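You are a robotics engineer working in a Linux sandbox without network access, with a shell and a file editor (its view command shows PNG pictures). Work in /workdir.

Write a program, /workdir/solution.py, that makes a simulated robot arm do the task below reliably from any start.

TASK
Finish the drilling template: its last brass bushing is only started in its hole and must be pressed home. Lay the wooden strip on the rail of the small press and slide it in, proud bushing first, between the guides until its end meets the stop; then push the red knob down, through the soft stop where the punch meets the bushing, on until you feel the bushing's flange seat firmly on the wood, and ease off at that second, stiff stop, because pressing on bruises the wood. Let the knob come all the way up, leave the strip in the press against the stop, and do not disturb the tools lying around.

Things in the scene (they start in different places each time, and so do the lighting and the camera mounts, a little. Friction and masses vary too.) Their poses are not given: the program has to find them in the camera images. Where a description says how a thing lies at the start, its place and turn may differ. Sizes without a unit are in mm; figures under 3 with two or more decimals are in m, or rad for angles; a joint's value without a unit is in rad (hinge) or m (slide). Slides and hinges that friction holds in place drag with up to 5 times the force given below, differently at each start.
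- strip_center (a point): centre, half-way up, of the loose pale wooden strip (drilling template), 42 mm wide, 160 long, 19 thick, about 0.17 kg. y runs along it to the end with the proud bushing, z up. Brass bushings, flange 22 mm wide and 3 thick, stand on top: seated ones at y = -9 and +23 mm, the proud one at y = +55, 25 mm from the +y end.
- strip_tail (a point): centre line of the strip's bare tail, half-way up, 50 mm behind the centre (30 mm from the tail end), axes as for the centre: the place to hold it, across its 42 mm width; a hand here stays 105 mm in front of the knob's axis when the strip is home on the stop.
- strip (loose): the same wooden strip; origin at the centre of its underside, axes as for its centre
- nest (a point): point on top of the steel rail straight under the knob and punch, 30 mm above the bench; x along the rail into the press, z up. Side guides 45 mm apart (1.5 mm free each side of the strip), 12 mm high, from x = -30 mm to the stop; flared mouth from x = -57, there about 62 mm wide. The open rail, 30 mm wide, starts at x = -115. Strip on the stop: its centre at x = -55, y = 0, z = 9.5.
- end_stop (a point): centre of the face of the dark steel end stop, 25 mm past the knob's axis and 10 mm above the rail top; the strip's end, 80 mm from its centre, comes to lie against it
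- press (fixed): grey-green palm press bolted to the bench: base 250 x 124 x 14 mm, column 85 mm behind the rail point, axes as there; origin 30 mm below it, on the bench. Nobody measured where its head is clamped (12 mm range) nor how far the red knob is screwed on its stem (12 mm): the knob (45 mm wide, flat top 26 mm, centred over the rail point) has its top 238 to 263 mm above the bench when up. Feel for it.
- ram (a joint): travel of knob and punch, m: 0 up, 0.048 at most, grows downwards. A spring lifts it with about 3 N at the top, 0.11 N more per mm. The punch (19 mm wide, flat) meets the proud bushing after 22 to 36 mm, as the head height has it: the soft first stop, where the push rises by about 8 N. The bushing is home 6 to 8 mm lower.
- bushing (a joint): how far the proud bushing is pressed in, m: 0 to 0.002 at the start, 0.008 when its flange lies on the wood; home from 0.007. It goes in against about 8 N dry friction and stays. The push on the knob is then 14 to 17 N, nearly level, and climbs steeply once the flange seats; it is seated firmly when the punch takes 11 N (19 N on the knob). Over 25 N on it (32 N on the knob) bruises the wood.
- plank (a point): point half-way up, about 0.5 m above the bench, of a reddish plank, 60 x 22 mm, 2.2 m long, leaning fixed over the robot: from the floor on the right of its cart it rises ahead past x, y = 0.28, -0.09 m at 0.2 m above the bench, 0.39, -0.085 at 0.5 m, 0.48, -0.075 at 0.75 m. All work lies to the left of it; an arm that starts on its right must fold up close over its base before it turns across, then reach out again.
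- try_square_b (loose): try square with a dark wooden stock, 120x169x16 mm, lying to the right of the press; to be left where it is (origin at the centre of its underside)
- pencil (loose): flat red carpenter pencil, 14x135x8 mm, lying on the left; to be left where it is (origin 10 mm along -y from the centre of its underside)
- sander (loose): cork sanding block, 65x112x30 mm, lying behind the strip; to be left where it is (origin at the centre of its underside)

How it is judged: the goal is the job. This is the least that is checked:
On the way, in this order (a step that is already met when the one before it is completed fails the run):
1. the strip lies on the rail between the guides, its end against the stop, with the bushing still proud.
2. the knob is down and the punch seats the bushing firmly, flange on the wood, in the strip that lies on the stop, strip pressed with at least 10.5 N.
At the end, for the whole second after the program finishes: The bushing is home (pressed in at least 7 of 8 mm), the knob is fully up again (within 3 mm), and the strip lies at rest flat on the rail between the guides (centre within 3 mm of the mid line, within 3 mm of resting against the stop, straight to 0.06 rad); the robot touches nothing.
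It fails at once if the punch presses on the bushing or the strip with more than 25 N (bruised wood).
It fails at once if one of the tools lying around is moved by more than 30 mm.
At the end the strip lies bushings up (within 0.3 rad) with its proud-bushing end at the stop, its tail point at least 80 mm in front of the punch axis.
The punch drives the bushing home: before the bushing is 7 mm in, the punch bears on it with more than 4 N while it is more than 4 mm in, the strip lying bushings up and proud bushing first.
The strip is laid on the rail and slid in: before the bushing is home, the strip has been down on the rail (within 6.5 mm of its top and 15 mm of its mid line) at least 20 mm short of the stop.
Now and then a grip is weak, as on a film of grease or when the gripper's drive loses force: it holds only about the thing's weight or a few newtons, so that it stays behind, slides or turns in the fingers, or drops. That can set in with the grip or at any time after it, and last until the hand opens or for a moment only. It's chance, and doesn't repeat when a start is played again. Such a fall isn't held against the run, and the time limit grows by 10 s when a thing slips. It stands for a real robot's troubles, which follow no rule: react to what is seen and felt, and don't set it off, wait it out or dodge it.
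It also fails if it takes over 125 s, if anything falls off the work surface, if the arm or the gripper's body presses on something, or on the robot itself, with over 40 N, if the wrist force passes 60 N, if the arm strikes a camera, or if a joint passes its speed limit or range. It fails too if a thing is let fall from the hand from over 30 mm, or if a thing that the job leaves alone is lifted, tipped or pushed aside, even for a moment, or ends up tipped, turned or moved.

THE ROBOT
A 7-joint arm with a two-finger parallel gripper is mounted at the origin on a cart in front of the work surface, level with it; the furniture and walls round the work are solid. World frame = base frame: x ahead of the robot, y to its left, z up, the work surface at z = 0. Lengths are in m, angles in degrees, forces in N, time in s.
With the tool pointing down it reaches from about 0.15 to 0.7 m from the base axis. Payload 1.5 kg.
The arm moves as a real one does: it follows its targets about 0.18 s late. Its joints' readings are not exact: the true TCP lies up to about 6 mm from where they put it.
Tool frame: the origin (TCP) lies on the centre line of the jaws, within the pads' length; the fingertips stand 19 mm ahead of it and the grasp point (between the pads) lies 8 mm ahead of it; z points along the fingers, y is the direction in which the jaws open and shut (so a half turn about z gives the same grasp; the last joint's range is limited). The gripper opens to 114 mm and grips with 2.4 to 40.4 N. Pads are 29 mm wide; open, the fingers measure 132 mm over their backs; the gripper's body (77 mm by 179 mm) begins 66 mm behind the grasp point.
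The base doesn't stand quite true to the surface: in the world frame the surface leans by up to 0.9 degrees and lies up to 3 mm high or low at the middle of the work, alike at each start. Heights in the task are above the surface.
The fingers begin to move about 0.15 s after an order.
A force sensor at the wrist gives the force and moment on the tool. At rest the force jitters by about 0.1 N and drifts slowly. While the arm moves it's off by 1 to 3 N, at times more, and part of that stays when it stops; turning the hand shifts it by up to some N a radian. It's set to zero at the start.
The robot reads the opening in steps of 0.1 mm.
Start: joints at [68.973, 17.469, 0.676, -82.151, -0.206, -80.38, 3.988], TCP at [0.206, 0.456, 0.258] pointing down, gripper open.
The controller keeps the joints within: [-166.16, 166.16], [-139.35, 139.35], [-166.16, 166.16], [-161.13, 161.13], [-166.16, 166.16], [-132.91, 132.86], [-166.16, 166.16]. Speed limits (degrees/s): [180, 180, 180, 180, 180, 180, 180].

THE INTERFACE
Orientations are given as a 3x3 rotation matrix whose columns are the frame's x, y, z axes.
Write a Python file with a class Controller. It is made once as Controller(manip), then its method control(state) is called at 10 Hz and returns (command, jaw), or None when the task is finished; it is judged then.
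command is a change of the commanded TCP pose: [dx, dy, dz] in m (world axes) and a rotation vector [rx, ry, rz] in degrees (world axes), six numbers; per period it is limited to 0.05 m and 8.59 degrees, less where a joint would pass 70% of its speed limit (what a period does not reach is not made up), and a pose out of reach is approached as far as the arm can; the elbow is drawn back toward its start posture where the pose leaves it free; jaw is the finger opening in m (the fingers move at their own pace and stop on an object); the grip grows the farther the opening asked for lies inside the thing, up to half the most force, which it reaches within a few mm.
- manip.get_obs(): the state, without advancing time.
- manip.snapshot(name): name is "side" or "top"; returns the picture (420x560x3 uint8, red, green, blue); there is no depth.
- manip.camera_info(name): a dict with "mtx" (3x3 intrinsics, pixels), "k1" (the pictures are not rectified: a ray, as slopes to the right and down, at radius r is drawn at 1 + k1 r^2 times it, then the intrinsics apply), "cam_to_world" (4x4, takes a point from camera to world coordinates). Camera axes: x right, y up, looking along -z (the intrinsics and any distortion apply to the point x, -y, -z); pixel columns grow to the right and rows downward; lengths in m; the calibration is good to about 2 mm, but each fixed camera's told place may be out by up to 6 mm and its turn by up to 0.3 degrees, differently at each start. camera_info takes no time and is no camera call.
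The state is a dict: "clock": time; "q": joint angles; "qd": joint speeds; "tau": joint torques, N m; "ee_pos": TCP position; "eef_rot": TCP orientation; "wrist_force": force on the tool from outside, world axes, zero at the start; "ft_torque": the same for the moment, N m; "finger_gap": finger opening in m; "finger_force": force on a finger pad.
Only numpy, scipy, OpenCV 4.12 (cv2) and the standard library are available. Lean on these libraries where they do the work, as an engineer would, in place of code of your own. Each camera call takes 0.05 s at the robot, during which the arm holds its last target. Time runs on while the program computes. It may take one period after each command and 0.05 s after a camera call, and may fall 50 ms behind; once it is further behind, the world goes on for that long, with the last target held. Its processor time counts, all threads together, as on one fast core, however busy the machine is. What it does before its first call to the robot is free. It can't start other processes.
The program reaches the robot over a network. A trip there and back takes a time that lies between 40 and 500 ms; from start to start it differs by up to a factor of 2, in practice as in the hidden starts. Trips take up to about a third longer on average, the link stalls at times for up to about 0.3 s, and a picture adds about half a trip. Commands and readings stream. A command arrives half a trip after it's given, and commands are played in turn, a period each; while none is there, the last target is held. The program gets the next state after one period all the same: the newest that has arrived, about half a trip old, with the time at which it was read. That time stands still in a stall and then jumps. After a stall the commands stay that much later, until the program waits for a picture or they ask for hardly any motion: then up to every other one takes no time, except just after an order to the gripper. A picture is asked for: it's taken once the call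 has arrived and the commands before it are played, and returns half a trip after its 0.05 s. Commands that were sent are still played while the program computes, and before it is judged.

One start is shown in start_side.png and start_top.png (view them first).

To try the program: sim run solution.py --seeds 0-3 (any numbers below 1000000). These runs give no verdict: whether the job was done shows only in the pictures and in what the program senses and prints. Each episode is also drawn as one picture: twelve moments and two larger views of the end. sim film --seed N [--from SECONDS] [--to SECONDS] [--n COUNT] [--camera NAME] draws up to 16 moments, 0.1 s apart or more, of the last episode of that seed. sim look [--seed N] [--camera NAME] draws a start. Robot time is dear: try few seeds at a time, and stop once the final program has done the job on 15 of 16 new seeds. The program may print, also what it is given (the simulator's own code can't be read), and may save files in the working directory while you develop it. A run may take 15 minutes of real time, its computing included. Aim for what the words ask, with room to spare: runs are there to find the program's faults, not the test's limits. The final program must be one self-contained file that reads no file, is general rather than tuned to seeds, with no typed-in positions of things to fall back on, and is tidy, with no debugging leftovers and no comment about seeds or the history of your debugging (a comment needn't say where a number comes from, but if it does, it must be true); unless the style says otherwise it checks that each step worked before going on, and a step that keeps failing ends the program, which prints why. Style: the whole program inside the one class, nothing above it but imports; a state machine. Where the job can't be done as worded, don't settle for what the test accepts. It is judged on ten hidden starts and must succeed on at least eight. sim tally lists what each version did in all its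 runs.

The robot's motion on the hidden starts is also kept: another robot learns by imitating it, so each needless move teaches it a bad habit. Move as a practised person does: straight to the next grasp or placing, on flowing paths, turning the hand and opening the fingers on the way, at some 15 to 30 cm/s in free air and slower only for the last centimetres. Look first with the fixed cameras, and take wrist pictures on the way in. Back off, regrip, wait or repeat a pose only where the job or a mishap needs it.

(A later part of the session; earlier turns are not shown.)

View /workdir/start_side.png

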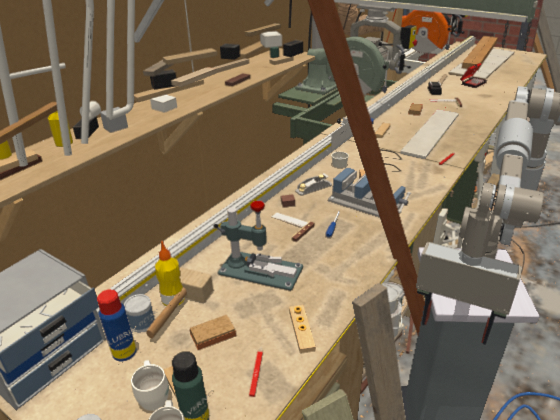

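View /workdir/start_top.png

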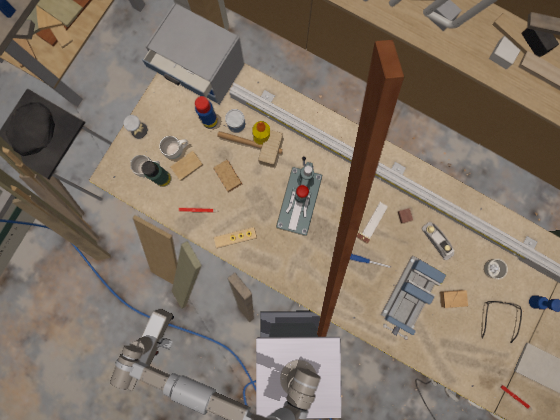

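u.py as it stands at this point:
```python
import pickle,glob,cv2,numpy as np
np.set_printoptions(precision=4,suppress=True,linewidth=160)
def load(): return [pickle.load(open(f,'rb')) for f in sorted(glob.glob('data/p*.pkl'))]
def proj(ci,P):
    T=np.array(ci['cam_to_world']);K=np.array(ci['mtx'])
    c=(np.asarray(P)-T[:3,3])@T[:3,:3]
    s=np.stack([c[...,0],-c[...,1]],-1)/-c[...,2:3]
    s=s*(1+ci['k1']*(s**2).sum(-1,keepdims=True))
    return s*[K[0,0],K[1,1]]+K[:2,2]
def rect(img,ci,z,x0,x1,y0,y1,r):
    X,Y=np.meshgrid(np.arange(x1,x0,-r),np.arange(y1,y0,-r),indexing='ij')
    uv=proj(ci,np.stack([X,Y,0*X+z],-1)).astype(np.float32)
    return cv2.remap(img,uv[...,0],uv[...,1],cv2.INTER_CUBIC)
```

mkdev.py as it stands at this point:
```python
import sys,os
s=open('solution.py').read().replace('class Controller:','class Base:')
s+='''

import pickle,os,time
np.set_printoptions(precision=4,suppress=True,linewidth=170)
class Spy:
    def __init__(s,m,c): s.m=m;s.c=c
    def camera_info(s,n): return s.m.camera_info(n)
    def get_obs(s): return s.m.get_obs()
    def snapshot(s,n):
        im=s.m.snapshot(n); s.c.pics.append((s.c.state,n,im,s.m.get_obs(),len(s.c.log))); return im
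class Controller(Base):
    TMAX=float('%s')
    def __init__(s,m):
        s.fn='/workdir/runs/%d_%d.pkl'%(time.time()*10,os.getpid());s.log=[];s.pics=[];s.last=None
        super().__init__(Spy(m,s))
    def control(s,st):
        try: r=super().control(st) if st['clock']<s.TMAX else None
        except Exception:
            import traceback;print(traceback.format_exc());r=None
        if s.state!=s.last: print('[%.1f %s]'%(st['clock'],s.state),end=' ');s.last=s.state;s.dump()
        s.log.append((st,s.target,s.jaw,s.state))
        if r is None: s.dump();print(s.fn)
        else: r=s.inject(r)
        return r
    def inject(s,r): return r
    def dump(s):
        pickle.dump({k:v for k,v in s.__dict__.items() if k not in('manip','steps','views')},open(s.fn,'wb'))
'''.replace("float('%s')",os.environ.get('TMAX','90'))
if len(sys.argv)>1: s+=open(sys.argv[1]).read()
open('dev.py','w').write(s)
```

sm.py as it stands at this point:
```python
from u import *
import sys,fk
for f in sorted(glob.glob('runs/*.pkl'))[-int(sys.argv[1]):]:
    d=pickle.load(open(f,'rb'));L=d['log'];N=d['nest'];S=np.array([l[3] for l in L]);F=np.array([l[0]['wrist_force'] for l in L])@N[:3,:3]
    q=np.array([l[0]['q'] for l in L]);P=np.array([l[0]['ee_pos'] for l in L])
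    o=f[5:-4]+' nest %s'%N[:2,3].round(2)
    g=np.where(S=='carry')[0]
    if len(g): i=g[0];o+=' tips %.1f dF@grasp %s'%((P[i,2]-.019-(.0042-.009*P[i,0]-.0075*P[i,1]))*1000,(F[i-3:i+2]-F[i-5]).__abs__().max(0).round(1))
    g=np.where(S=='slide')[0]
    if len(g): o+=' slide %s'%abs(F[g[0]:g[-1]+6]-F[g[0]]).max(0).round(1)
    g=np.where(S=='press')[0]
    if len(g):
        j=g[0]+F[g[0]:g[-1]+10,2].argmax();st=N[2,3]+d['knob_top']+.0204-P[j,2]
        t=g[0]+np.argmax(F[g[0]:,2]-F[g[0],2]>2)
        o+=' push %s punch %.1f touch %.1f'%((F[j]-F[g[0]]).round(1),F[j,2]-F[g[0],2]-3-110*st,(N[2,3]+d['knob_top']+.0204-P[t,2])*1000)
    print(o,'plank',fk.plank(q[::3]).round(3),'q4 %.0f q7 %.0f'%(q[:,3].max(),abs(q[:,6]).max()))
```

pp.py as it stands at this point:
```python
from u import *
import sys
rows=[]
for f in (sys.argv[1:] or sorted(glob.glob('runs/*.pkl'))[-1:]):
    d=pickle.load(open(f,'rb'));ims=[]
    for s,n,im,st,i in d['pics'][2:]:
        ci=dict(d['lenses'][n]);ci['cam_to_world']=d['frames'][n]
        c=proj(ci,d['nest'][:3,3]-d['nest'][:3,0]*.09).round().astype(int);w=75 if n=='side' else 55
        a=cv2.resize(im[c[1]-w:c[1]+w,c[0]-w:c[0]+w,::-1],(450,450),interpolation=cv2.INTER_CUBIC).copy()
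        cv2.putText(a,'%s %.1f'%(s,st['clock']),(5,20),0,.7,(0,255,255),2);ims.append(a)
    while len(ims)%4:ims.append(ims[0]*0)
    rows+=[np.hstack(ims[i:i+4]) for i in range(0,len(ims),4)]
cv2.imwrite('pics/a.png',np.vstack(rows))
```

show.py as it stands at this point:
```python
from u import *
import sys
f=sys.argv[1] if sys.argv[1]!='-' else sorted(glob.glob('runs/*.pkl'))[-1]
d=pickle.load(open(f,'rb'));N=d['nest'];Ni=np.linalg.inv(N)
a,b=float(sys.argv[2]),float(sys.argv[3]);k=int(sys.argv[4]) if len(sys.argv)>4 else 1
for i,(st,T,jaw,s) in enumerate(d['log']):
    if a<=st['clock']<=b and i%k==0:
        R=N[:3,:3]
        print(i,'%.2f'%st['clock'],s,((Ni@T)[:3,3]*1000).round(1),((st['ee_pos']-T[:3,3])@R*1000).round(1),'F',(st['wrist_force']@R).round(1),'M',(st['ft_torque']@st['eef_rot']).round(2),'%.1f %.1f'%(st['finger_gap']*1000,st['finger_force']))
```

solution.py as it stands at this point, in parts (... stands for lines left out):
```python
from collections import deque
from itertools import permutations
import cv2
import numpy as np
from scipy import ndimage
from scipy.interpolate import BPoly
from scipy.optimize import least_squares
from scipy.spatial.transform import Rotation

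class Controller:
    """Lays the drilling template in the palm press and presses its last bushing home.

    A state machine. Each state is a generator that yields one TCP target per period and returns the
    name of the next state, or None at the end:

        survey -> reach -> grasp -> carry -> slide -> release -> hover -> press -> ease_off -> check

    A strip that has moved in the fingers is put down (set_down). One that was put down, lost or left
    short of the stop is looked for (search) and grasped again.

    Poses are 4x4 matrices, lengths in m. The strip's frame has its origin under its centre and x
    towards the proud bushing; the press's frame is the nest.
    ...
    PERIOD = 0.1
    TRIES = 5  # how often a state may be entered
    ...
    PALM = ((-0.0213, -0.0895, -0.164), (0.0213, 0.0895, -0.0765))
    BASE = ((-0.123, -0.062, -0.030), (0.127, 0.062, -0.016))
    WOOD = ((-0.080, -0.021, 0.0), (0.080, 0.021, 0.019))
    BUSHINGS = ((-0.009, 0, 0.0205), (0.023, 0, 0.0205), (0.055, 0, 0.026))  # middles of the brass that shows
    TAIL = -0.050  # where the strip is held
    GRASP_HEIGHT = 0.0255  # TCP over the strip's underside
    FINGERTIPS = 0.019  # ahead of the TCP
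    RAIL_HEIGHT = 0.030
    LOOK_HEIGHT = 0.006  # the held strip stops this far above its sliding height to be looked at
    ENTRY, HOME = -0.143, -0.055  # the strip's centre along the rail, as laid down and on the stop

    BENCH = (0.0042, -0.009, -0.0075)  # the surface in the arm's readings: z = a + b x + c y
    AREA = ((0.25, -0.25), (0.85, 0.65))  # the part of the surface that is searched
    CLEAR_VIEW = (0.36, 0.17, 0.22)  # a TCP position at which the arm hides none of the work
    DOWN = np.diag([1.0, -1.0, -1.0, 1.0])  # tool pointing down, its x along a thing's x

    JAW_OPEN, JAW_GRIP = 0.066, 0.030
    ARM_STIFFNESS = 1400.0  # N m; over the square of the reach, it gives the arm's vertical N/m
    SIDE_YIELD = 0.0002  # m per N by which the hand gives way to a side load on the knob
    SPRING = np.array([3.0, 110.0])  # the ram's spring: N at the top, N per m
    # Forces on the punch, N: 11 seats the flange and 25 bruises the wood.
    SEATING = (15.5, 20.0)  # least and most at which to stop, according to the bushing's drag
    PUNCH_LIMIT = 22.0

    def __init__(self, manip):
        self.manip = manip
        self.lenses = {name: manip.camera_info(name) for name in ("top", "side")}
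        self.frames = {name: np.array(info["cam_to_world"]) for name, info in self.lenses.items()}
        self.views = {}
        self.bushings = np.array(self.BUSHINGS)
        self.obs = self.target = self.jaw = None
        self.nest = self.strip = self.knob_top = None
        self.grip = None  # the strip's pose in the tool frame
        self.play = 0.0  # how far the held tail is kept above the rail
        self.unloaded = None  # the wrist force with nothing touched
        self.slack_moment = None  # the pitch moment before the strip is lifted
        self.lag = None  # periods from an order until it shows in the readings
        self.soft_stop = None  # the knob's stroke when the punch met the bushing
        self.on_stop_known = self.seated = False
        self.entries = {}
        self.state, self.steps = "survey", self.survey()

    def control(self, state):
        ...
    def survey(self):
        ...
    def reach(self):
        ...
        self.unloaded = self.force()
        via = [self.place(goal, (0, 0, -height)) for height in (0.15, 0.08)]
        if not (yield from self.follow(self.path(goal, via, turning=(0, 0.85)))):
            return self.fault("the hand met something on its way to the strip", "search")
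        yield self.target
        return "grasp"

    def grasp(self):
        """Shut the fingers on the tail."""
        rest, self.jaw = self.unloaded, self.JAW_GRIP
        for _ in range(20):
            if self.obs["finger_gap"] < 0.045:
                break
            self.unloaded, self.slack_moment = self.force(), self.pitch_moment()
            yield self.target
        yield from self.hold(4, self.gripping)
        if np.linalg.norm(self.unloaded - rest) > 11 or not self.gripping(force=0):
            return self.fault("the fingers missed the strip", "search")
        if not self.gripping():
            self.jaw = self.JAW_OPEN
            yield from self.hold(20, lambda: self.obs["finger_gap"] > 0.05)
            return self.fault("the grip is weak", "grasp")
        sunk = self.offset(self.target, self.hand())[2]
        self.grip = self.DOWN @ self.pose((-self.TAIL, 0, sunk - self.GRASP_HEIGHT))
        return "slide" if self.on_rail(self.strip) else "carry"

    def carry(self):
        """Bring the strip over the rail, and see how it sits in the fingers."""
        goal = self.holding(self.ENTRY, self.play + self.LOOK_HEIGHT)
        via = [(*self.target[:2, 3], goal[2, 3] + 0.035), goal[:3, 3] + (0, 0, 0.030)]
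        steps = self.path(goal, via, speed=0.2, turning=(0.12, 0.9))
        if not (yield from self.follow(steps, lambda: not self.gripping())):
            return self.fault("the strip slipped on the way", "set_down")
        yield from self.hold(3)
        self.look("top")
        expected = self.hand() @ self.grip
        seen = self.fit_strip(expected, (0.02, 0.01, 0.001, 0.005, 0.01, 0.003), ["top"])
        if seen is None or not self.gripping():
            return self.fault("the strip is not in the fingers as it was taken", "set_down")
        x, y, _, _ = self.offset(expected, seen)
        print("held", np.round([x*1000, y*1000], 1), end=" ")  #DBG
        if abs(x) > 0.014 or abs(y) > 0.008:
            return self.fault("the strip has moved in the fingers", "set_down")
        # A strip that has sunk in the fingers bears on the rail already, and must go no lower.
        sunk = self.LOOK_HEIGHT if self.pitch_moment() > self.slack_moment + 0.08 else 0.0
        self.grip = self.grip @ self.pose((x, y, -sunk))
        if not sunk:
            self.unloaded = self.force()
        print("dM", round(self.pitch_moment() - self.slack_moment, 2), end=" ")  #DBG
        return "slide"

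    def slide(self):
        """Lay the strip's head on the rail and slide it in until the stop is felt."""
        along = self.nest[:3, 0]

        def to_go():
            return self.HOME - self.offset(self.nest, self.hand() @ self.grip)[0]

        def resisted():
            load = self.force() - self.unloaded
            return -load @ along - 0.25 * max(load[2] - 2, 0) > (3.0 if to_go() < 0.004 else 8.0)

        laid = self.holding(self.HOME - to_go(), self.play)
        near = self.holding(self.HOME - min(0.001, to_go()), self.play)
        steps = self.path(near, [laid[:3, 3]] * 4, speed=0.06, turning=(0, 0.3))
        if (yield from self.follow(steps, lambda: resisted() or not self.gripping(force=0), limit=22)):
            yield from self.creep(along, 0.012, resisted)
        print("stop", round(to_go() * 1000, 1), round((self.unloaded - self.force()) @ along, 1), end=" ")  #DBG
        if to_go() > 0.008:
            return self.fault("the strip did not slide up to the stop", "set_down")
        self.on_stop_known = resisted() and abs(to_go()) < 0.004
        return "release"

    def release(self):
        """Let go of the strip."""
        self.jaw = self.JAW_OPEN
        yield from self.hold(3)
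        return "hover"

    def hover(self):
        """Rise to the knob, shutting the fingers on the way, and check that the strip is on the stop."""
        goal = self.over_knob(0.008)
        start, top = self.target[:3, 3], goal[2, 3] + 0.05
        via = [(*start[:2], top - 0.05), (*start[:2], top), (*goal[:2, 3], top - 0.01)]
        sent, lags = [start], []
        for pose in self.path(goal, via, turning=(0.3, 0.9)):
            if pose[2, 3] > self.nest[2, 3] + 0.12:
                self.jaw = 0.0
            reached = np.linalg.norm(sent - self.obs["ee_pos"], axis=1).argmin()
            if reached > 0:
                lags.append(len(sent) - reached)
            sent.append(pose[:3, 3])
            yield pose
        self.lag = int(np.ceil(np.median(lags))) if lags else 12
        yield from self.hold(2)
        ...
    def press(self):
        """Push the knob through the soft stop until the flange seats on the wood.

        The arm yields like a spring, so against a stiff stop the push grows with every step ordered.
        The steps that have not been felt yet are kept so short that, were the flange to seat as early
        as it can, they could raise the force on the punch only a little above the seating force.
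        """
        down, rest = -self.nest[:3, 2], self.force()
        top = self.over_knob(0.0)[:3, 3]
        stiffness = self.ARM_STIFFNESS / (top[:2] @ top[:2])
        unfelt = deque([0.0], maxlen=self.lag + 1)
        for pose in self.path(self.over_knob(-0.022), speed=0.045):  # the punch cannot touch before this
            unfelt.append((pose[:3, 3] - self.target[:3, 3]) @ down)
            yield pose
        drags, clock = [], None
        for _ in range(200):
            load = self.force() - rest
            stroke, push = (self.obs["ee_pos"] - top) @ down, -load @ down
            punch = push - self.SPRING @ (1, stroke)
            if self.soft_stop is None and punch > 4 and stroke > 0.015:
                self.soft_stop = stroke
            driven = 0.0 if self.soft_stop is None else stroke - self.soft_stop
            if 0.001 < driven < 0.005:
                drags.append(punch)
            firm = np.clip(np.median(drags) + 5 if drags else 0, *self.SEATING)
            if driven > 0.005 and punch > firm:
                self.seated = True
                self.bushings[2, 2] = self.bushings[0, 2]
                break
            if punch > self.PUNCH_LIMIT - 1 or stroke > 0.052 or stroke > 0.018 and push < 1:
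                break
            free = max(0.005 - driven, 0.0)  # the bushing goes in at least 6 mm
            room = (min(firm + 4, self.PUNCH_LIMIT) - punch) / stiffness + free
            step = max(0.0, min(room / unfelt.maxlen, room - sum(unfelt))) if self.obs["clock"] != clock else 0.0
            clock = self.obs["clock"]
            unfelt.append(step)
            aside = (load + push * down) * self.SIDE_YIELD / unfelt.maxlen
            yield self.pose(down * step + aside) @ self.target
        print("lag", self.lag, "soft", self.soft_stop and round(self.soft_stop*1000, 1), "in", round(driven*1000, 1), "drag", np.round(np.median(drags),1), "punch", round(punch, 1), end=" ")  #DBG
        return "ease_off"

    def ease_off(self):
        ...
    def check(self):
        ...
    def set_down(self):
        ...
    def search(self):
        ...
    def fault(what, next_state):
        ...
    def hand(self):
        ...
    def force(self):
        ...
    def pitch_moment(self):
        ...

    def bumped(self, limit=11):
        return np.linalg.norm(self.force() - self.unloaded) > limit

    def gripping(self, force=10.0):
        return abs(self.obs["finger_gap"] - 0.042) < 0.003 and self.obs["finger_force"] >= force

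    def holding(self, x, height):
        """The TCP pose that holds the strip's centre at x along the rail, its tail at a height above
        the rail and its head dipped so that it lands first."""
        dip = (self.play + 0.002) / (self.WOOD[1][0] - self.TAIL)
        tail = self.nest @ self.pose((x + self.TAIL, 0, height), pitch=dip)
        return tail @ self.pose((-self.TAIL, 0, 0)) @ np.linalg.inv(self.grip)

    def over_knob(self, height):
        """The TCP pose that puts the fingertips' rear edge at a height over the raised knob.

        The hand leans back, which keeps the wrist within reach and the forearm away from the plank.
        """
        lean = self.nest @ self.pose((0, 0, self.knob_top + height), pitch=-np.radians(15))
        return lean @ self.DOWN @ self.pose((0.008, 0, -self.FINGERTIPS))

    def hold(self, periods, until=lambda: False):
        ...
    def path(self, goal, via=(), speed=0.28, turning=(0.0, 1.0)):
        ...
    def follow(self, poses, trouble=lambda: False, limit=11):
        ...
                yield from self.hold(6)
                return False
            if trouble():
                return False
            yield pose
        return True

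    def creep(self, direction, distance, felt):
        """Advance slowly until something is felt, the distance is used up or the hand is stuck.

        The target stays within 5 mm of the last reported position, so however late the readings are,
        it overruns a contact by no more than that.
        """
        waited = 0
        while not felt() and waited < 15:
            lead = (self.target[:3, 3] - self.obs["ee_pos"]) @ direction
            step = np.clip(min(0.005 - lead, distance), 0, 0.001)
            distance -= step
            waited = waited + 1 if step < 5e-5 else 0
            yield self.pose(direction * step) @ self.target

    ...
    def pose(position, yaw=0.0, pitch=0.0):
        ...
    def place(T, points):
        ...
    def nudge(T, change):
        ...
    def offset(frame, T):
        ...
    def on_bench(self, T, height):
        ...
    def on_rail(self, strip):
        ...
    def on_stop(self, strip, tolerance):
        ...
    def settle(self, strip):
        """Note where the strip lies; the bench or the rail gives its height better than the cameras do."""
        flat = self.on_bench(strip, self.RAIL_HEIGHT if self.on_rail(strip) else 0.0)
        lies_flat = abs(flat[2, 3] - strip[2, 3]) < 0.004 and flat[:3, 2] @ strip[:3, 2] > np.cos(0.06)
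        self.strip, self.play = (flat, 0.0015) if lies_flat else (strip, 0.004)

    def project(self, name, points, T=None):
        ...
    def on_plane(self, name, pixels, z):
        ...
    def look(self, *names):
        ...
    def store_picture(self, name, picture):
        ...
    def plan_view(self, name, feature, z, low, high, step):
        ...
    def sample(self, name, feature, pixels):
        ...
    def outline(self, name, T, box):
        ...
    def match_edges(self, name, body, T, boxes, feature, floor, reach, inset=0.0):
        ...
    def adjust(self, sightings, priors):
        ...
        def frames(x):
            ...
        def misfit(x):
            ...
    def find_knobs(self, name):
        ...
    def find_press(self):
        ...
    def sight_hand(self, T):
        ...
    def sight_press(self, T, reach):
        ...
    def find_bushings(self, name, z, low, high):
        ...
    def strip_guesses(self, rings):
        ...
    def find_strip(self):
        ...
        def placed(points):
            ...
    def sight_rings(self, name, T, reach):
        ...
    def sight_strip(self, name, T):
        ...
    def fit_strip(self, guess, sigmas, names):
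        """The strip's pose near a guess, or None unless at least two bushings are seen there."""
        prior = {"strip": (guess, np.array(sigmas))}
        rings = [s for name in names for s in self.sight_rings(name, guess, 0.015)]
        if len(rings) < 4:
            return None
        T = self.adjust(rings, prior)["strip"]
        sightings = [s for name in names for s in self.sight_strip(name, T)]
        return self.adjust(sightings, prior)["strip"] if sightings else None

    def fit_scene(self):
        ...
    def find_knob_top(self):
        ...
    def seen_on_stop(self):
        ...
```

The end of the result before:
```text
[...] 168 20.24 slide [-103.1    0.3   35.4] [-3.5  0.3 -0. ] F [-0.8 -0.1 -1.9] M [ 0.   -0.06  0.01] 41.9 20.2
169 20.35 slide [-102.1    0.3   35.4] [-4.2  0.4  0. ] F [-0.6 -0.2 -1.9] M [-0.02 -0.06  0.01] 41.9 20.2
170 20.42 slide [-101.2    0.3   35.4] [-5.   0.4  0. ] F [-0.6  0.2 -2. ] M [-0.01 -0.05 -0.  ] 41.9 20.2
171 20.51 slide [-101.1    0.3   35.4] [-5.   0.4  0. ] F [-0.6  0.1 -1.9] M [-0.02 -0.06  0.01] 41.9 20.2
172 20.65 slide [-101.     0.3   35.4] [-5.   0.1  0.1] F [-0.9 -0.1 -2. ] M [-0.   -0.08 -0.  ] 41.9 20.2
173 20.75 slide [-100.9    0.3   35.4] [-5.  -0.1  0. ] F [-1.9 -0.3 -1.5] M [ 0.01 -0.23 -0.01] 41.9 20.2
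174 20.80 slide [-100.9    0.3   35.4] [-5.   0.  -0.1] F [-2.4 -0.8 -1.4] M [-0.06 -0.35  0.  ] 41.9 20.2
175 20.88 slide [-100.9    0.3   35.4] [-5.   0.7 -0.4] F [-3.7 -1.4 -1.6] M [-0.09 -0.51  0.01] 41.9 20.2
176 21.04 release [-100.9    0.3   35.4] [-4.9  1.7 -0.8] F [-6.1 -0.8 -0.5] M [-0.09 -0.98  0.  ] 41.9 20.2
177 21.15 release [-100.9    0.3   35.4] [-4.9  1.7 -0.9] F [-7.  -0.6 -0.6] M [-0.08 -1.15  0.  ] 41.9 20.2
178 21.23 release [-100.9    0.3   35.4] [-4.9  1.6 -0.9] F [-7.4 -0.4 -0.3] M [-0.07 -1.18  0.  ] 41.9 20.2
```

```bash
cd /workdir; python3 - <<'E'
s=open('solution.py').read()
def rep(a,b):
    global s
    assert a in s,a
    s=s.replace(a,b)
rep("""            aside = (load + push * down) * self.SIDE_YIELD / unfelt.maxlen
            yield self.pose(down * step + aside) @ self.target""","""            yield self.pose(down * step) @ self.target""")
rep("    SIDE_YIELD = 0.0002  # m per N by which the hand gives way to a side load on the knob\n","")
rep("            load = self.force() - rest\n            stroke, push = (self.obs[\"ee_pos\"] - top) @ down, -load @ down\n","            stroke, push = (self.obs[\"ee_pos\"] - top) @ down, (rest - self.force()) @ down\n")
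rep("np.median(drags) + 5","np.median(drags) + 4.5")
a=s.index("    def grasp(self):");b=s.index("    def release(self)")
s=s[:a]+'''    def grasp(self):
        """Shut the fingers on the tail."""
        self.jaw = self.JAW_GRIP
        yield from self.hold(20, lambda: self.obs["finger_gap"] < 0.045 or self.bumped())
        yield from self.hold(4, self.gripping)
        if not self.gripping(force=0):
            return self.fault("the fingers missed the strip", "search")
        if not self.gripping():
            self.jaw = self.JAW_OPEN
            yield from self.hold(20, lambda: self.obs["finger_gap"] > 0.05)
            return self.fault("the grip is weak", "grasp")
        sunk = self.offset(self.target, self.hand())[2]
        self.grip = self.DOWN @ self.pose((-self.TAIL, 0, sunk - self.GRASP_HEIGHT))
        if self.on_rail(self.strip):
            self.riding, self.unloaded = (0.0005, 0.0), self.force()
            return "slide"
        return "carry"

    def carry(self):
        """Bring the strip, low and head dipped, over the rail, and see how it sits in the fingers."""
        if not (yield from self.follow(self.carry_path(), lambda: not self.gripping(), limit=15)):
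            return self.fault("the strip slipped on the way", "set_down")
        yield from self.hold(3)
        self.look("top")
        expected = self.hand() @ self.grip
        seen = self.fit_strip(expected, (0.02, 0.01, 0.001, 0.005, 0.01, 0.003), ["top"])
        if seen is None or not self.gripping():
            return self.fault("the strip is not in the fingers as it was taken", "set_down")
        x, y, _, _ = self.offset(expected, seen)
        print("held", np.round([x*1000, y*1000], 1), end=" ")  #DBG
        if abs(x) > 0.012 or abs(y) > 0.008:
            return self.fault("the strip has moved in the fingers", "set_down")
        self.grip = self.grip @ self.pose((x, y, 0))
        return "lay"

    def lay(self):
        """Lower the strip until it is felt on the rail; it then turns level between the pads."""
        self.unloaded, moment = self.force(), self.pitch_moment()
        dip = self.DIP + self.doubt

        def support():
            return self.force()[2] - self.unloaded[2]

        def head_down():
            return support() > 0.4 and self.pitch_moment() > moment + 0.06

        def tail_height(tcp):
            return self.offset(self.nest, tcp @ self.grip @ self.pose((self.TAIL, 0, 0)))[2]

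        yield from self.creep(-self.nest[:3, 2], tail_height(self.target) + self.doubt, 0.004,
                              lambda: head_down() or support() > 2.5)
        # Whatever the strip's height in the fingers, its tail is to ride just clear of the rail.
        if head_down():
            height = min(tail_height(self.hand()) - dip + 0.002, tail_height(self.target))
        else:
            height = tail_height(self.hand()) + 0.002
        print("lay", head_down(), round(support(), 1), np.round([tail_height(self.hand())*1000, tail_height(self.target)*1000, height*1000], 1), end=" ")  #DBG
        self.riding = (height, dip)
        return "slide"

    def slide(self):
        """Slide the strip in between the guides until the stop is felt."""
        along = self.nest[:3, 0]

        def to_go():
            return self.HOME - self.offset(self.nest, self.hand() @ self.grip)[0]

        def resisted():
            load = self.force() - self.unloaded
            rubbing = 0.25 * max(load[2] - 2, 0)
            return -load @ along - rubbing > (3.0 if to_go() < 0.004 else 8.0)

        centred = self.holding(self.HOME - to_go(), *self.riding)
        steps = self.path(self.holding(self.HOME, *self.riding), [centred[:3, 3]] * 4, speed=0.06, turning=(0, 0.3))
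        if (yield from self.follow(steps, lambda: resisted() or not self.gripping(force=0), limit=22)):
            yield from self.creep(along, 0.012, 0.006, resisted)
        print("stop", round(to_go() * 1000, 1), round((self.unloaded - self.force()) @ along, 1), end=" ")  #DBG
        if to_go() > 0.008:
            return self.fault("the strip did not slide up to the stop", "set_down")
        self.on_stop_known = resisted() and abs(to_go()) < 0.004
        return "release"

'''+s[b:]
a=s.index("    def holding(");b=s.index("    def over_knob")
s=s[:a]+'''    def holding(self, x, height, dip):
        """The TCP pose that holds the strip's centre at x along the rail, its tail at a height above
        the rail and its head end lower than that by dip."""
        tail = self.nest @ self.pose((x + self.TAIL, 0, height), pitch=dip / (self.WOOD[1][0] - self.TAIL))
        return tail @ self.pose((-self.TAIL, 0, 0)) @ np.linalg.inv(self.grip)

    def carry_path(self):
        """From where the strip lies to just above the rail, passing over the guides."""
        dip = self.DIP + self.doubt
        goal = self.holding(self.ENTRY, dip + self.doubt + 0.005, dip)
        start, end = self.target[:3, 3], goal[:3, 3]
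        via = [(*start[:2], end[2] + 0.012), (*(start + end)[:2] / 2, end[2] + 0.025), end + (0, 0, 0.012)]
        return self.path(goal, via, speed=0.17, turning=(0.1, 0.9))

'''+s[b:]
rep("def creep(self, direction, distance, felt):","def creep(self, direction, distance, leash, felt):")
rep("min(0.005 - lead, distance)","min(leash - lead, distance)")
rep("within 5 mm of the last reported position, so however late the readings are,\n        it overruns","within the leash of the last reported position, so however late the readings\n        are, it overruns")
rep("    LOOK_HEIGHT = 0.006  # the held strip stops this far above its sliding height to be looked at\n","    DIP = 0.006  # how much lower than its tail the strip's head is brought to the rail\n")
rep("        self.play = 0.0  # how far the held tail is kept above the rail\n","        self.doubt = 0.0  # how far off the strip's height in the fingers may be\n        self.riding = None  # height of the tail and dip of the head while sliding\n")
rep("        self.slack_moment = None  # the pitch moment before the strip is lifted\n","")
rep("self.strip, self.play = (flat, 0.0015) if lies_flat else (strip, 0.004)","self.strip, self.doubt = (flat, 0.0) if lies_flat else (strip, 0.003)")
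rep("survey -> reach -> grasp -> carry -> slide -> release -> hover -> press -> ease_off -> check","survey > reach > grasp > carry > lay > slide > release > hover > press > ease_off > check")
rep("or None unless at least two bushings are seen there","or None if none of its bushings is seen there")
rep("        if len(rings) < 4:\n","        if not rings:\n")
open('solution.py','w').write(s)
E
cat > clr.py <<'E'
from u import *
import solution
class M:
    def camera_info(s,n):return {'cam_to_world':np.eye(4)}
c=solution.Controller(M());c.nest=c.pose((0,0,.03));c.grip=c.DOWN@c.pose((.05,0,-.0225))
g=np.random.default_rng(0);pts=np.array([(x,y,0) for x in np.linspace(-.08,.08,33) for y in (-.021,0,.021)])
def top(P):
    x,y=P[:,0],abs(P[:,1]);h=np.full(len(P),-1.);m=.003
    h[(abs(x-.002)<.125+m)&(y<.062+m)]=.014
    r=np.where((x>-.117-m)&(x<.03)&(y<.015+m),.03,-1)
    inner=.0225+np.clip(-.03-x,0,1)*.315
    return h,r,np.where((x>-.061-m)&(x<.04)&(y>inner-m)&(y<inner+.013+m),.043,-1)
R=[]
while len(R)<300:
    T=c.pose((g.uniform(-.19,-.05),g.uniform(.13,.29),0),g.uniform(-1.25,0))
    if c.place(T,pts)[:,1].min()<.075 and c.place(T,pts)[:,0].max()>-.135:continue
    c.target=T@np.linalg.inv(c.grip);S=T.copy();cl=np.ones(3);hd=1;zm=0;n=0
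    for p in c.carry_path():
        n+=1
        for k in range(3):
            S=S+(p@c.grip-S)*.17;P=c.place(S,pts);cl=np.minimum(cl,[(P[:,2]-h).min() for h in top(P)]);hd=min(hd,np.hypot(*P[:,:2].T).min());zm=max(zm,S[2,3])
    R.append([*cl*1000,hd*1000,zm*1000,n])
R=np.array(R);print('plate rail guide head peak ticks');print(R.min(0).round(1),np.percentile(R,5,axis=0).round(1),R.max(0).round(1))
E
python3 clr.py
```

```text
plate rail guide head peak ticks
[11.8  6.7 -4.1 41.5 50.6 17. ] [22.2  6.8 -4.  46.9 51.2 19. ] [  23.3    7.3 1000.    64.1   52.6   29. ]
```

```bash
cd /workdir; sed -i 's/x>-.061-m/x>-.059-m/' clr.py; sed -i 's/ENTRY, HOME = -0.143/ENTRY, HOME = -0.147/' solution.py; python3 clr.py; TMAX=90 python3 mkdev.py; sim run dev.py --seeds 7-10; python3 sm.py 4
```

```text
plate rail guide head peak ticks
[11.9  6.7 -2.9 43.6 50.6 17. ] [22.4  6.8 -2.4 49.4 51.2 19. ] [  23.3    7.3 1000.    68.    52.6   29. ]
seed 7: ran (25.96 s, 0.26 s of it while the program computed)
  peaks (forces smoothed over 0.04 s; joint_speed as a share of its limit): {'wrist_N': 26.46, 'joint_speed': 0.34}
  printed:
    [0.0 survey] [0.4 reach] [5.2 grasp] [6.0 carry] held [3.7 1.2] [8.2 lay] lay True 1.2 [5.5 2.6 1.5] [10.4 slide] stop 1.4 3.2 [13.2 release] [13.5 hover] home [-55.1   2.3  -0.5 -16.5] [16.0 press] lag 7 soft 25.2 in 7.7 drag 11.6 punch 16.6 [22.4 ease_off] home [-55.2   2.3  -0.5 -22.7] knob -1.0 Done: the bushing is home.
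    [23.9 None] /workdir/runs/17992163073_2296.pkl
seed 8: ran (34.47 s, 0.77 s of it while the program computed)
  peaks (forces smoothed over 0.04 s; joint_speed as a share of its limit): {'wrist_N': 19.88, 'joint_speed': 0.67}
  printed:
    [0.0 survey] [0.5 reach] [4.8 grasp] [5.7 carry] held [-0.3  8.9] Trouble: the strip has moved in the fingers.
    [8.5 set_down] [10.2 search] found [-155.    31.5  -17.8  264.7] [-0.15  0.03  0.99] [12.3 reach] [15.1 grasp] Trouble: the fingers missed the strip.
    [15.6 search] found [-155.    31.5  -17.9  262.6] [-0.16  0.02  0.99] [17.8 reach] [20.5 grasp] Trouble: the fingers missed the strip.
    [21.1 search] found [-155.    31.6  -17.8  253. ] [-0.16  0.02  0.99] [23.3 reach] [26.2 grasp] Trouble: the fingers missed the strip.
    [26.8 search] found [-154.8   30.6  -18.   255.5] [-0.16  0.01  0.99] [29.0 reach] [31.8 grasp] Trouble: the grip is weak.
    Stopping: the step 'grasp' keeps failing.
    /workdir/runs/17992163072_2297.pkl
seed 9: ran (26.67 s, 0.28 s of it while the program computed)
  peaks (forces smoothed over 0.04 s; joint_speed as a share of its limit): {'wrist_N': 28.09, 'joint_speed': 0.43}
  printed:
    [0.0 survey] [0.4 reach] [5.2 grasp] [6.0 carry] held [ 3.6 -2. ] [8.5 lay] lay True 0.7 [5.5 2.2 1.5] [10.4 slide] stop 0.9 5.6 [13.2 release] [13.5 hover] home [-55.1   3.4  -1.   -4.1] [16.1 press] lag 7 soft 35.4 in 8.3 drag 12.4 punch 17.0 [23.1 ease_off] home [-55.2   3.4  -1.   -3.3] knob -0.5 Done: the bushing is home.
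    [24.6 None] /workdir/runs/17992163071_2295.pkl
seed 10: ran (29.67 s, 0.25 s of it while the program computed)
  peaks (forces smoothed over 0.04 s; joint_speed as a share of its limit): {'wrist_N': 27.97, 'joint_speed': 0.33}
  printed:
    [0.0 survey] [0.5 reach] [4.8 grasp] [5.7 carry] held [1.1 1.7] [8.5 lay] lay True 0.9 [4.5 1.4 0.5] [10.4 slide] stop 1.6 4.0 [13.2 release] [13.5 hover] home [-55.4   2.1  -0.6   4.9] [16.1 press] lag 6 soft 38.0 in 7.1 drag 11.5 punch 16.6 [22.9 ease_off] home [-55.6   2.   -0.6   4. ] knob None [24.5 check] Trouble: the knob is not seen to be up.
    home [-55.5   2.   -0.6   4.3] knob None Trouble: the knob is not seen to be up.
    home [-55.8   2.   -0.5   3.9] knob None Trouble: the knob is not seen to be up.
    home [-55.8   1.8  -0.5   1.2] knob None Trouble: the knob is not seen to be up.
    home [-55.6   2.1  -0.6   5.7] knob None Trouble: the knob is not seen to be up.
    Stopping: the step 'check' keeps failing.
    /workdir/runs/17992163072_2299.pkl
seed 7 drawn, picture: /workdir/pics/film_33_7.png
seed 8 drawn, picture: /workdir/pics/film_33_8.png
seed 9 drawn, picture: /workdir/pics/film_33_9.png
seed 10 drawn, picture: /workdir/pics/film_33_10.png
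4 run
17992163071_2295 nest [0.69 0.02] tips 2.9 dF@grasp [0.5 0.3 1.6] slide [7.3 3.  2.3] push [-10.8  -2.6  25.6] punch 17.8 touch 4.1 plank [0.204 0.127 0.2  ] q4 -50 q7 110
17992163072_2297 nest [0.61 0.1 ] tips 2.6 dF@grasp [0.4 0.2 0.9] plank [0.313 0.234 0.253] q4 -48 q7 118
17992163072_2299 nest [0.61 0.01] tips 2.8 dF@grasp [0.4 0.4 1.5] slide [7.8 0.9 2.2] push [-10.7  -4.7  25.7] punch 17.7 touch 6.7 plank [0.249 0.147 0.18 ] q4 -56 q7 103
17992163073_2296 nest [0.65 0.14] tips 2.9 dF@grasp [0.6 1.3 0.6] slide [4.8 5.3 1.8] push [-8.7 -4.7 24.3] punch 17.7 touch 3.4 plank [0.274 0.21  0.305] q4 -49 q7 103
```

```bash
cd /workdir; python3 pp.py runs/17992163072_2297.pkl runs/17992163072_2299.pkl; python3 - <<'E'
import cv2
a=cv2.imread('/workdir/pics/a.png');cv2.imwrite('/workdir/pics/a.png',a[[*range(0,900),*range(1350,1800)]])
E
python3 show.py runs/17992163072_2297.pkl 5.6 16.9 | awk '$3!="search" || NR>95' | awk '!($3=="reach" && NR<88)' | cut -c1-125
```

View /workdir/pics/a.png

```text
48 5.67 carry [-111.1  271.9   -1.6] [-0.6 -0.5 -6.8] F [ 0.1  1.2 -0.8] M [-0.02  0.05  0.01] 42.0 20.1
49 5.76 carry [-111.6  270.2    4.8] [ -0.    1.1 -12.9] F [-0.   1.2 -1. ] M [-0.02  0.01  0.  ] 42.0 20.1
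50 5.88 carry [-113.4  264.7   13.6] [  2.1   6.9 -20.5] F [-0.2  1.3 -1. ] M [ 0.02  0.06 -0.02] 41.9 11.5
51 5.97 carry [-116.8  253.9   22.5] [  6.1  18.4 -28.2] F [ 0.3  1.1 -0.7] M [ 0.    0.02 -0.01] 42.0 10.3
52 6.08 carry [-121.3  239.5   29.8] [ 10.3  32.6 -34.7] F [ 0.1  1.2 -1.1] M [-0.02  0.02 -0.  ] 42.0 10.3
53 6.17 carry [-126.   224.3   35. ] [ 15.   47.7 -39.2] F [ 0.5  1.5 -1. ] M [-0.01  0.03 -0.01] 42.0 10.3
54 6.27 carry [-130.9  208.8   38.9] [ 19.9  63.1 -40.6] F [-0.3  1.6 -1. ] M [ 0.    0.03 -0.01] 42.0 10.3
55 6.38 carry [-135.8  193.    41.8] [ 24.8  78.1 -37.7] F [ 0.6  2.8 -1.5] M [ 0.1  -0.03 -0.04] 41.9 10.3
56 6.45 carry [-140.8  177.2   44. ] [ 28.   90.  -34.2] F [ 0.2  2.1 -0.8] M [ 0.02  0.   -0.01] 41.9 10.3
57 6.58 carry [-145.7  161.3   45.6] [ 28.2  95.6 -25.3] F [ 0.7  2.5 -1.4] M [ 0.04 -0.01 -0.01] 41.9 10.3
58 6.67 carry [-150.7  145.3   46.6] [ 28.2 101.8 -19.4] F [ 0.1  2.5 -1.1] M [-0.  -0.2 -0. ] 41.8 20.2
59 6.78 carry [-155.7  129.3   47.3] [ 29.1 101.7 -13.7] F [ 0.2  1.8 -0.5] M [-0.   -0.04  0.01] 41.8 20.2
60 6.86 carry [-160.7  113.3   47.5] [ 30.6 104.8 -10. ] F [-0.3  0.4 -0.8] M [-0.   -0.05  0.01] 41.8 20.2
61 6.96 carry [-165.7   97.3   47.4] [ 31.  105.1  -6.3] F [-0.3  1.3 -0.6] M [-0.02 -0.05  0.  ] 41.8 20.2
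62 7.06 carry [-170.7   81.4   46.9] [ 31.2 105.2  -3.1] F [ 0.5  1.9 -2.5] M [-0.01 -0.06  0.01] 41.8 20.2
63 7.17 carry [-175.5   65.8   46. ] [ 30.4 102.2   0.1] F [ 0.1  1.5 -0.8] M [-0.01 -0.06 -0.01] 41.8 20.2
64 7.26 carry [-179.9   51.8   44.8] [ 30.8 102.8   2.4] F [-0.6  1.  -2.9] M [-0.01 -0.05  0.  ] 41.8 20.2
65 7.35 carry [-183.7   39.4   43.5] [ 30.3 100.3   4.6] F [-0.6  1.5 -2.9] M [ 0.   -0.04  0.  ] 41.8 20.2
66 7.47 carry [-187.1   28.7   42. ] [28.  90.5  6.7] F [-1.2  2.   0.4] M [-0.01 -0.05 -0.  ] 41.8 20.2
67 7.57 carry [-189.9   19.6   40.4] [26.9 84.4  8.4] F [-0.4  1.6 -0.8] M [-0.01 -0.05  0.01] 41.8 20.2
68 7.67 carry [-192.2   12.2   38.8] [25.  76.3  9.8] F [-0.7  2.5 -1.6] M [ 0.41 -0.08 -0.26] 41.8 20.2
69 7.76 carry [-194.     6.5   37.1] [21.4 72.7 11.7] F [ 0.7  6.1 -0.5] M [ 0.77  0.15 -0.45] 41.8 20.2
70 7.87 carry [-195.2    2.5   35.4] [17.8 65.3 13.2] F [ 0.9  8.5 -1. ] M [ 1.53  0.22 -0.89] 41.8 20.4
71 7.97 carry [-195.9    0.4   33.7] [13.9 56.1 14.3] F [ 0.3  9.3 -0.2] M [ 1.82  0.21 -1.02] 42.2 20.8
72 8.06 carry [-196.     0.    32.6] [ 6.7 37.4 13.1] F [-3.4 -3.  -0.6] M [-0.54 -0.27 -0.11] 42.2 19.8
73 8.18 carry [-196.     0.    32.6] [ 8.4 30.8 11.3] F [ 1.   5.7 -0.1] M [ 1.26  0.38 -0.42] 42.4 20.2
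74 8.26 carry [-196.     0.    32.6] [ 3.5 28.6 10. ] F [-0.7  9.9 -0.2] M [ 2.01  0.11 -0.71] 42.5 20.6
75 8.37 carry [-196.     0.    32.6] [ 2.3 26.5  9.1] F [ 0.4 13.3 -0.4] M [ 2.72  0.47 -0.98] 42.5 21.0
76 8.47 set_down [-196.1    2.    33.1] [ 0.8 21.6  7.4] F [ 0.1 14.5  0.7] M [ 2.98  0.22 -1.11] 43.1 21.4
77 9.07 set_down [-196.5    7.4   34.6] [-0.9 12.9  3.4] F [-1.2 15.6  1.7] M [ 3.2   0.17 -1.18] 43.9 21.9
78 9.18 set_down [-196.9   12.9   36. ] [-0.5  7.3  2. ] F [-0.9 15.2  1.5] M [ 3.21  0.17 -1.18] 43.9 22.0
79 9.25 set_down [-197.1   16.9   37.1] [-0.2  3.3  0.9] F [-1.4 15.4  1.7] M [ 3.19  0.19 -1.17] 43.9 21.9
80 9.35 set_down [-197.3   19.4   37.7] [-0.1  0.9  0.3] F [-0.5 15.2  1.2] M [ 3.07  0.3  -1.14] 43.9 21.8
81 9.47 set_down [-197.3   20.3   38. ] [-0.1  0.3  0.1] F [ 0.2 12.5  0.6] M [ 2.53  0.43 -0.92] 43.8 21.3
82 9.55 set_down [-197.3   20.3   38. ] [-0.4  0.5  0.2] F [-0.1 10.3  0.3] M [ 1.99  0.39 -0.71] 43.8 20.7
83 9.65 set_down [-197.3   20.3   38. ] [-0.8  0.8  0.5] F [0.1 7.1 0.2] M [ 1.33  0.31 -0.49] 43.6 20.2
84 9.77 set_down [-197.3   20.3   38. ] [-1.3  1.   0.6] F [0.5 5.2 0. ] M [ 0.9   0.25 -0.32] 43.5 19.8
85 9.83 set_down [-197.3   20.3   38. ] [-1.4  1.   0.6] F [ 0.   5.3 -0.1] M [ 0.91  0.24 -0.33] 43.5 19.8
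86 9.96 set_down [-197.3   20.3   38. ] [-1.2  1.   1.1] F [-0.7  5.1  0.4] M [ 0.88  0.03 -0.34] 43.5 19.8
87 10.03 set_down [-197.3   20.3   38. ] [-1.1  1.1  1.4] F [-1.1  5.   0.3] M [ 0.89 -0.05 -0.34] 43.5 19.8
128 15.13 grasp [-206.7   17.6   -0.8] [ 5.  -2.1 10.6] F [3.9 0.2 0.6] M [-0.2   0.3  -0.03] 66.0 0.3
129 15.22 grasp [-206.7   17.6   -0.8] [ 4.3 -2.5  7.5] F [ 1.9 -2.6 12.2] M [ 0.1   0.08 -0.03] 66.0 0.1
130 15.32 grasp [-206.7   17.6   -0.8] [ 5.3 -1.5  6.6] F [ 1.4 -3.7 19.1] M [ 0.38 -0.06  0.01] 66.0 0.0
131 15.43 grasp [-206.7   17.6   -0.8] [7.2 1.7 4.8] F [7.1 2.5 6.6] M [0.25 0.75 0.32] 66.0 0.0
132 15.53 grasp [-206.7   17.6   -0.8] [7.4 2.4 4.4] F [6.3 2.2 8.9] M [0.29 0.63 0.27] 64.7 0.0
143 16.62 search [-209.4   15.2  114.4] [  6.3  -4.3 -96.8] F [ 6.8 -1.4 -0.9] M [-0.33  0.51  0.01] 66.0 0.0
144 16.73 search [-211.5   13.8  132. ] [ -1.6   1.9 -99.9] F [-2.9  3.4 -0.7] M [ 0.22 -0.26 -0.  ] 66.0 0.3
145 16.82 search [-215.2   11.4  147.4] [  2.8   3.8 -98.5] F [-0.6  0.7 -0.2] M [ 0.01 -0.11  0.  ] 66.0 0.0
```

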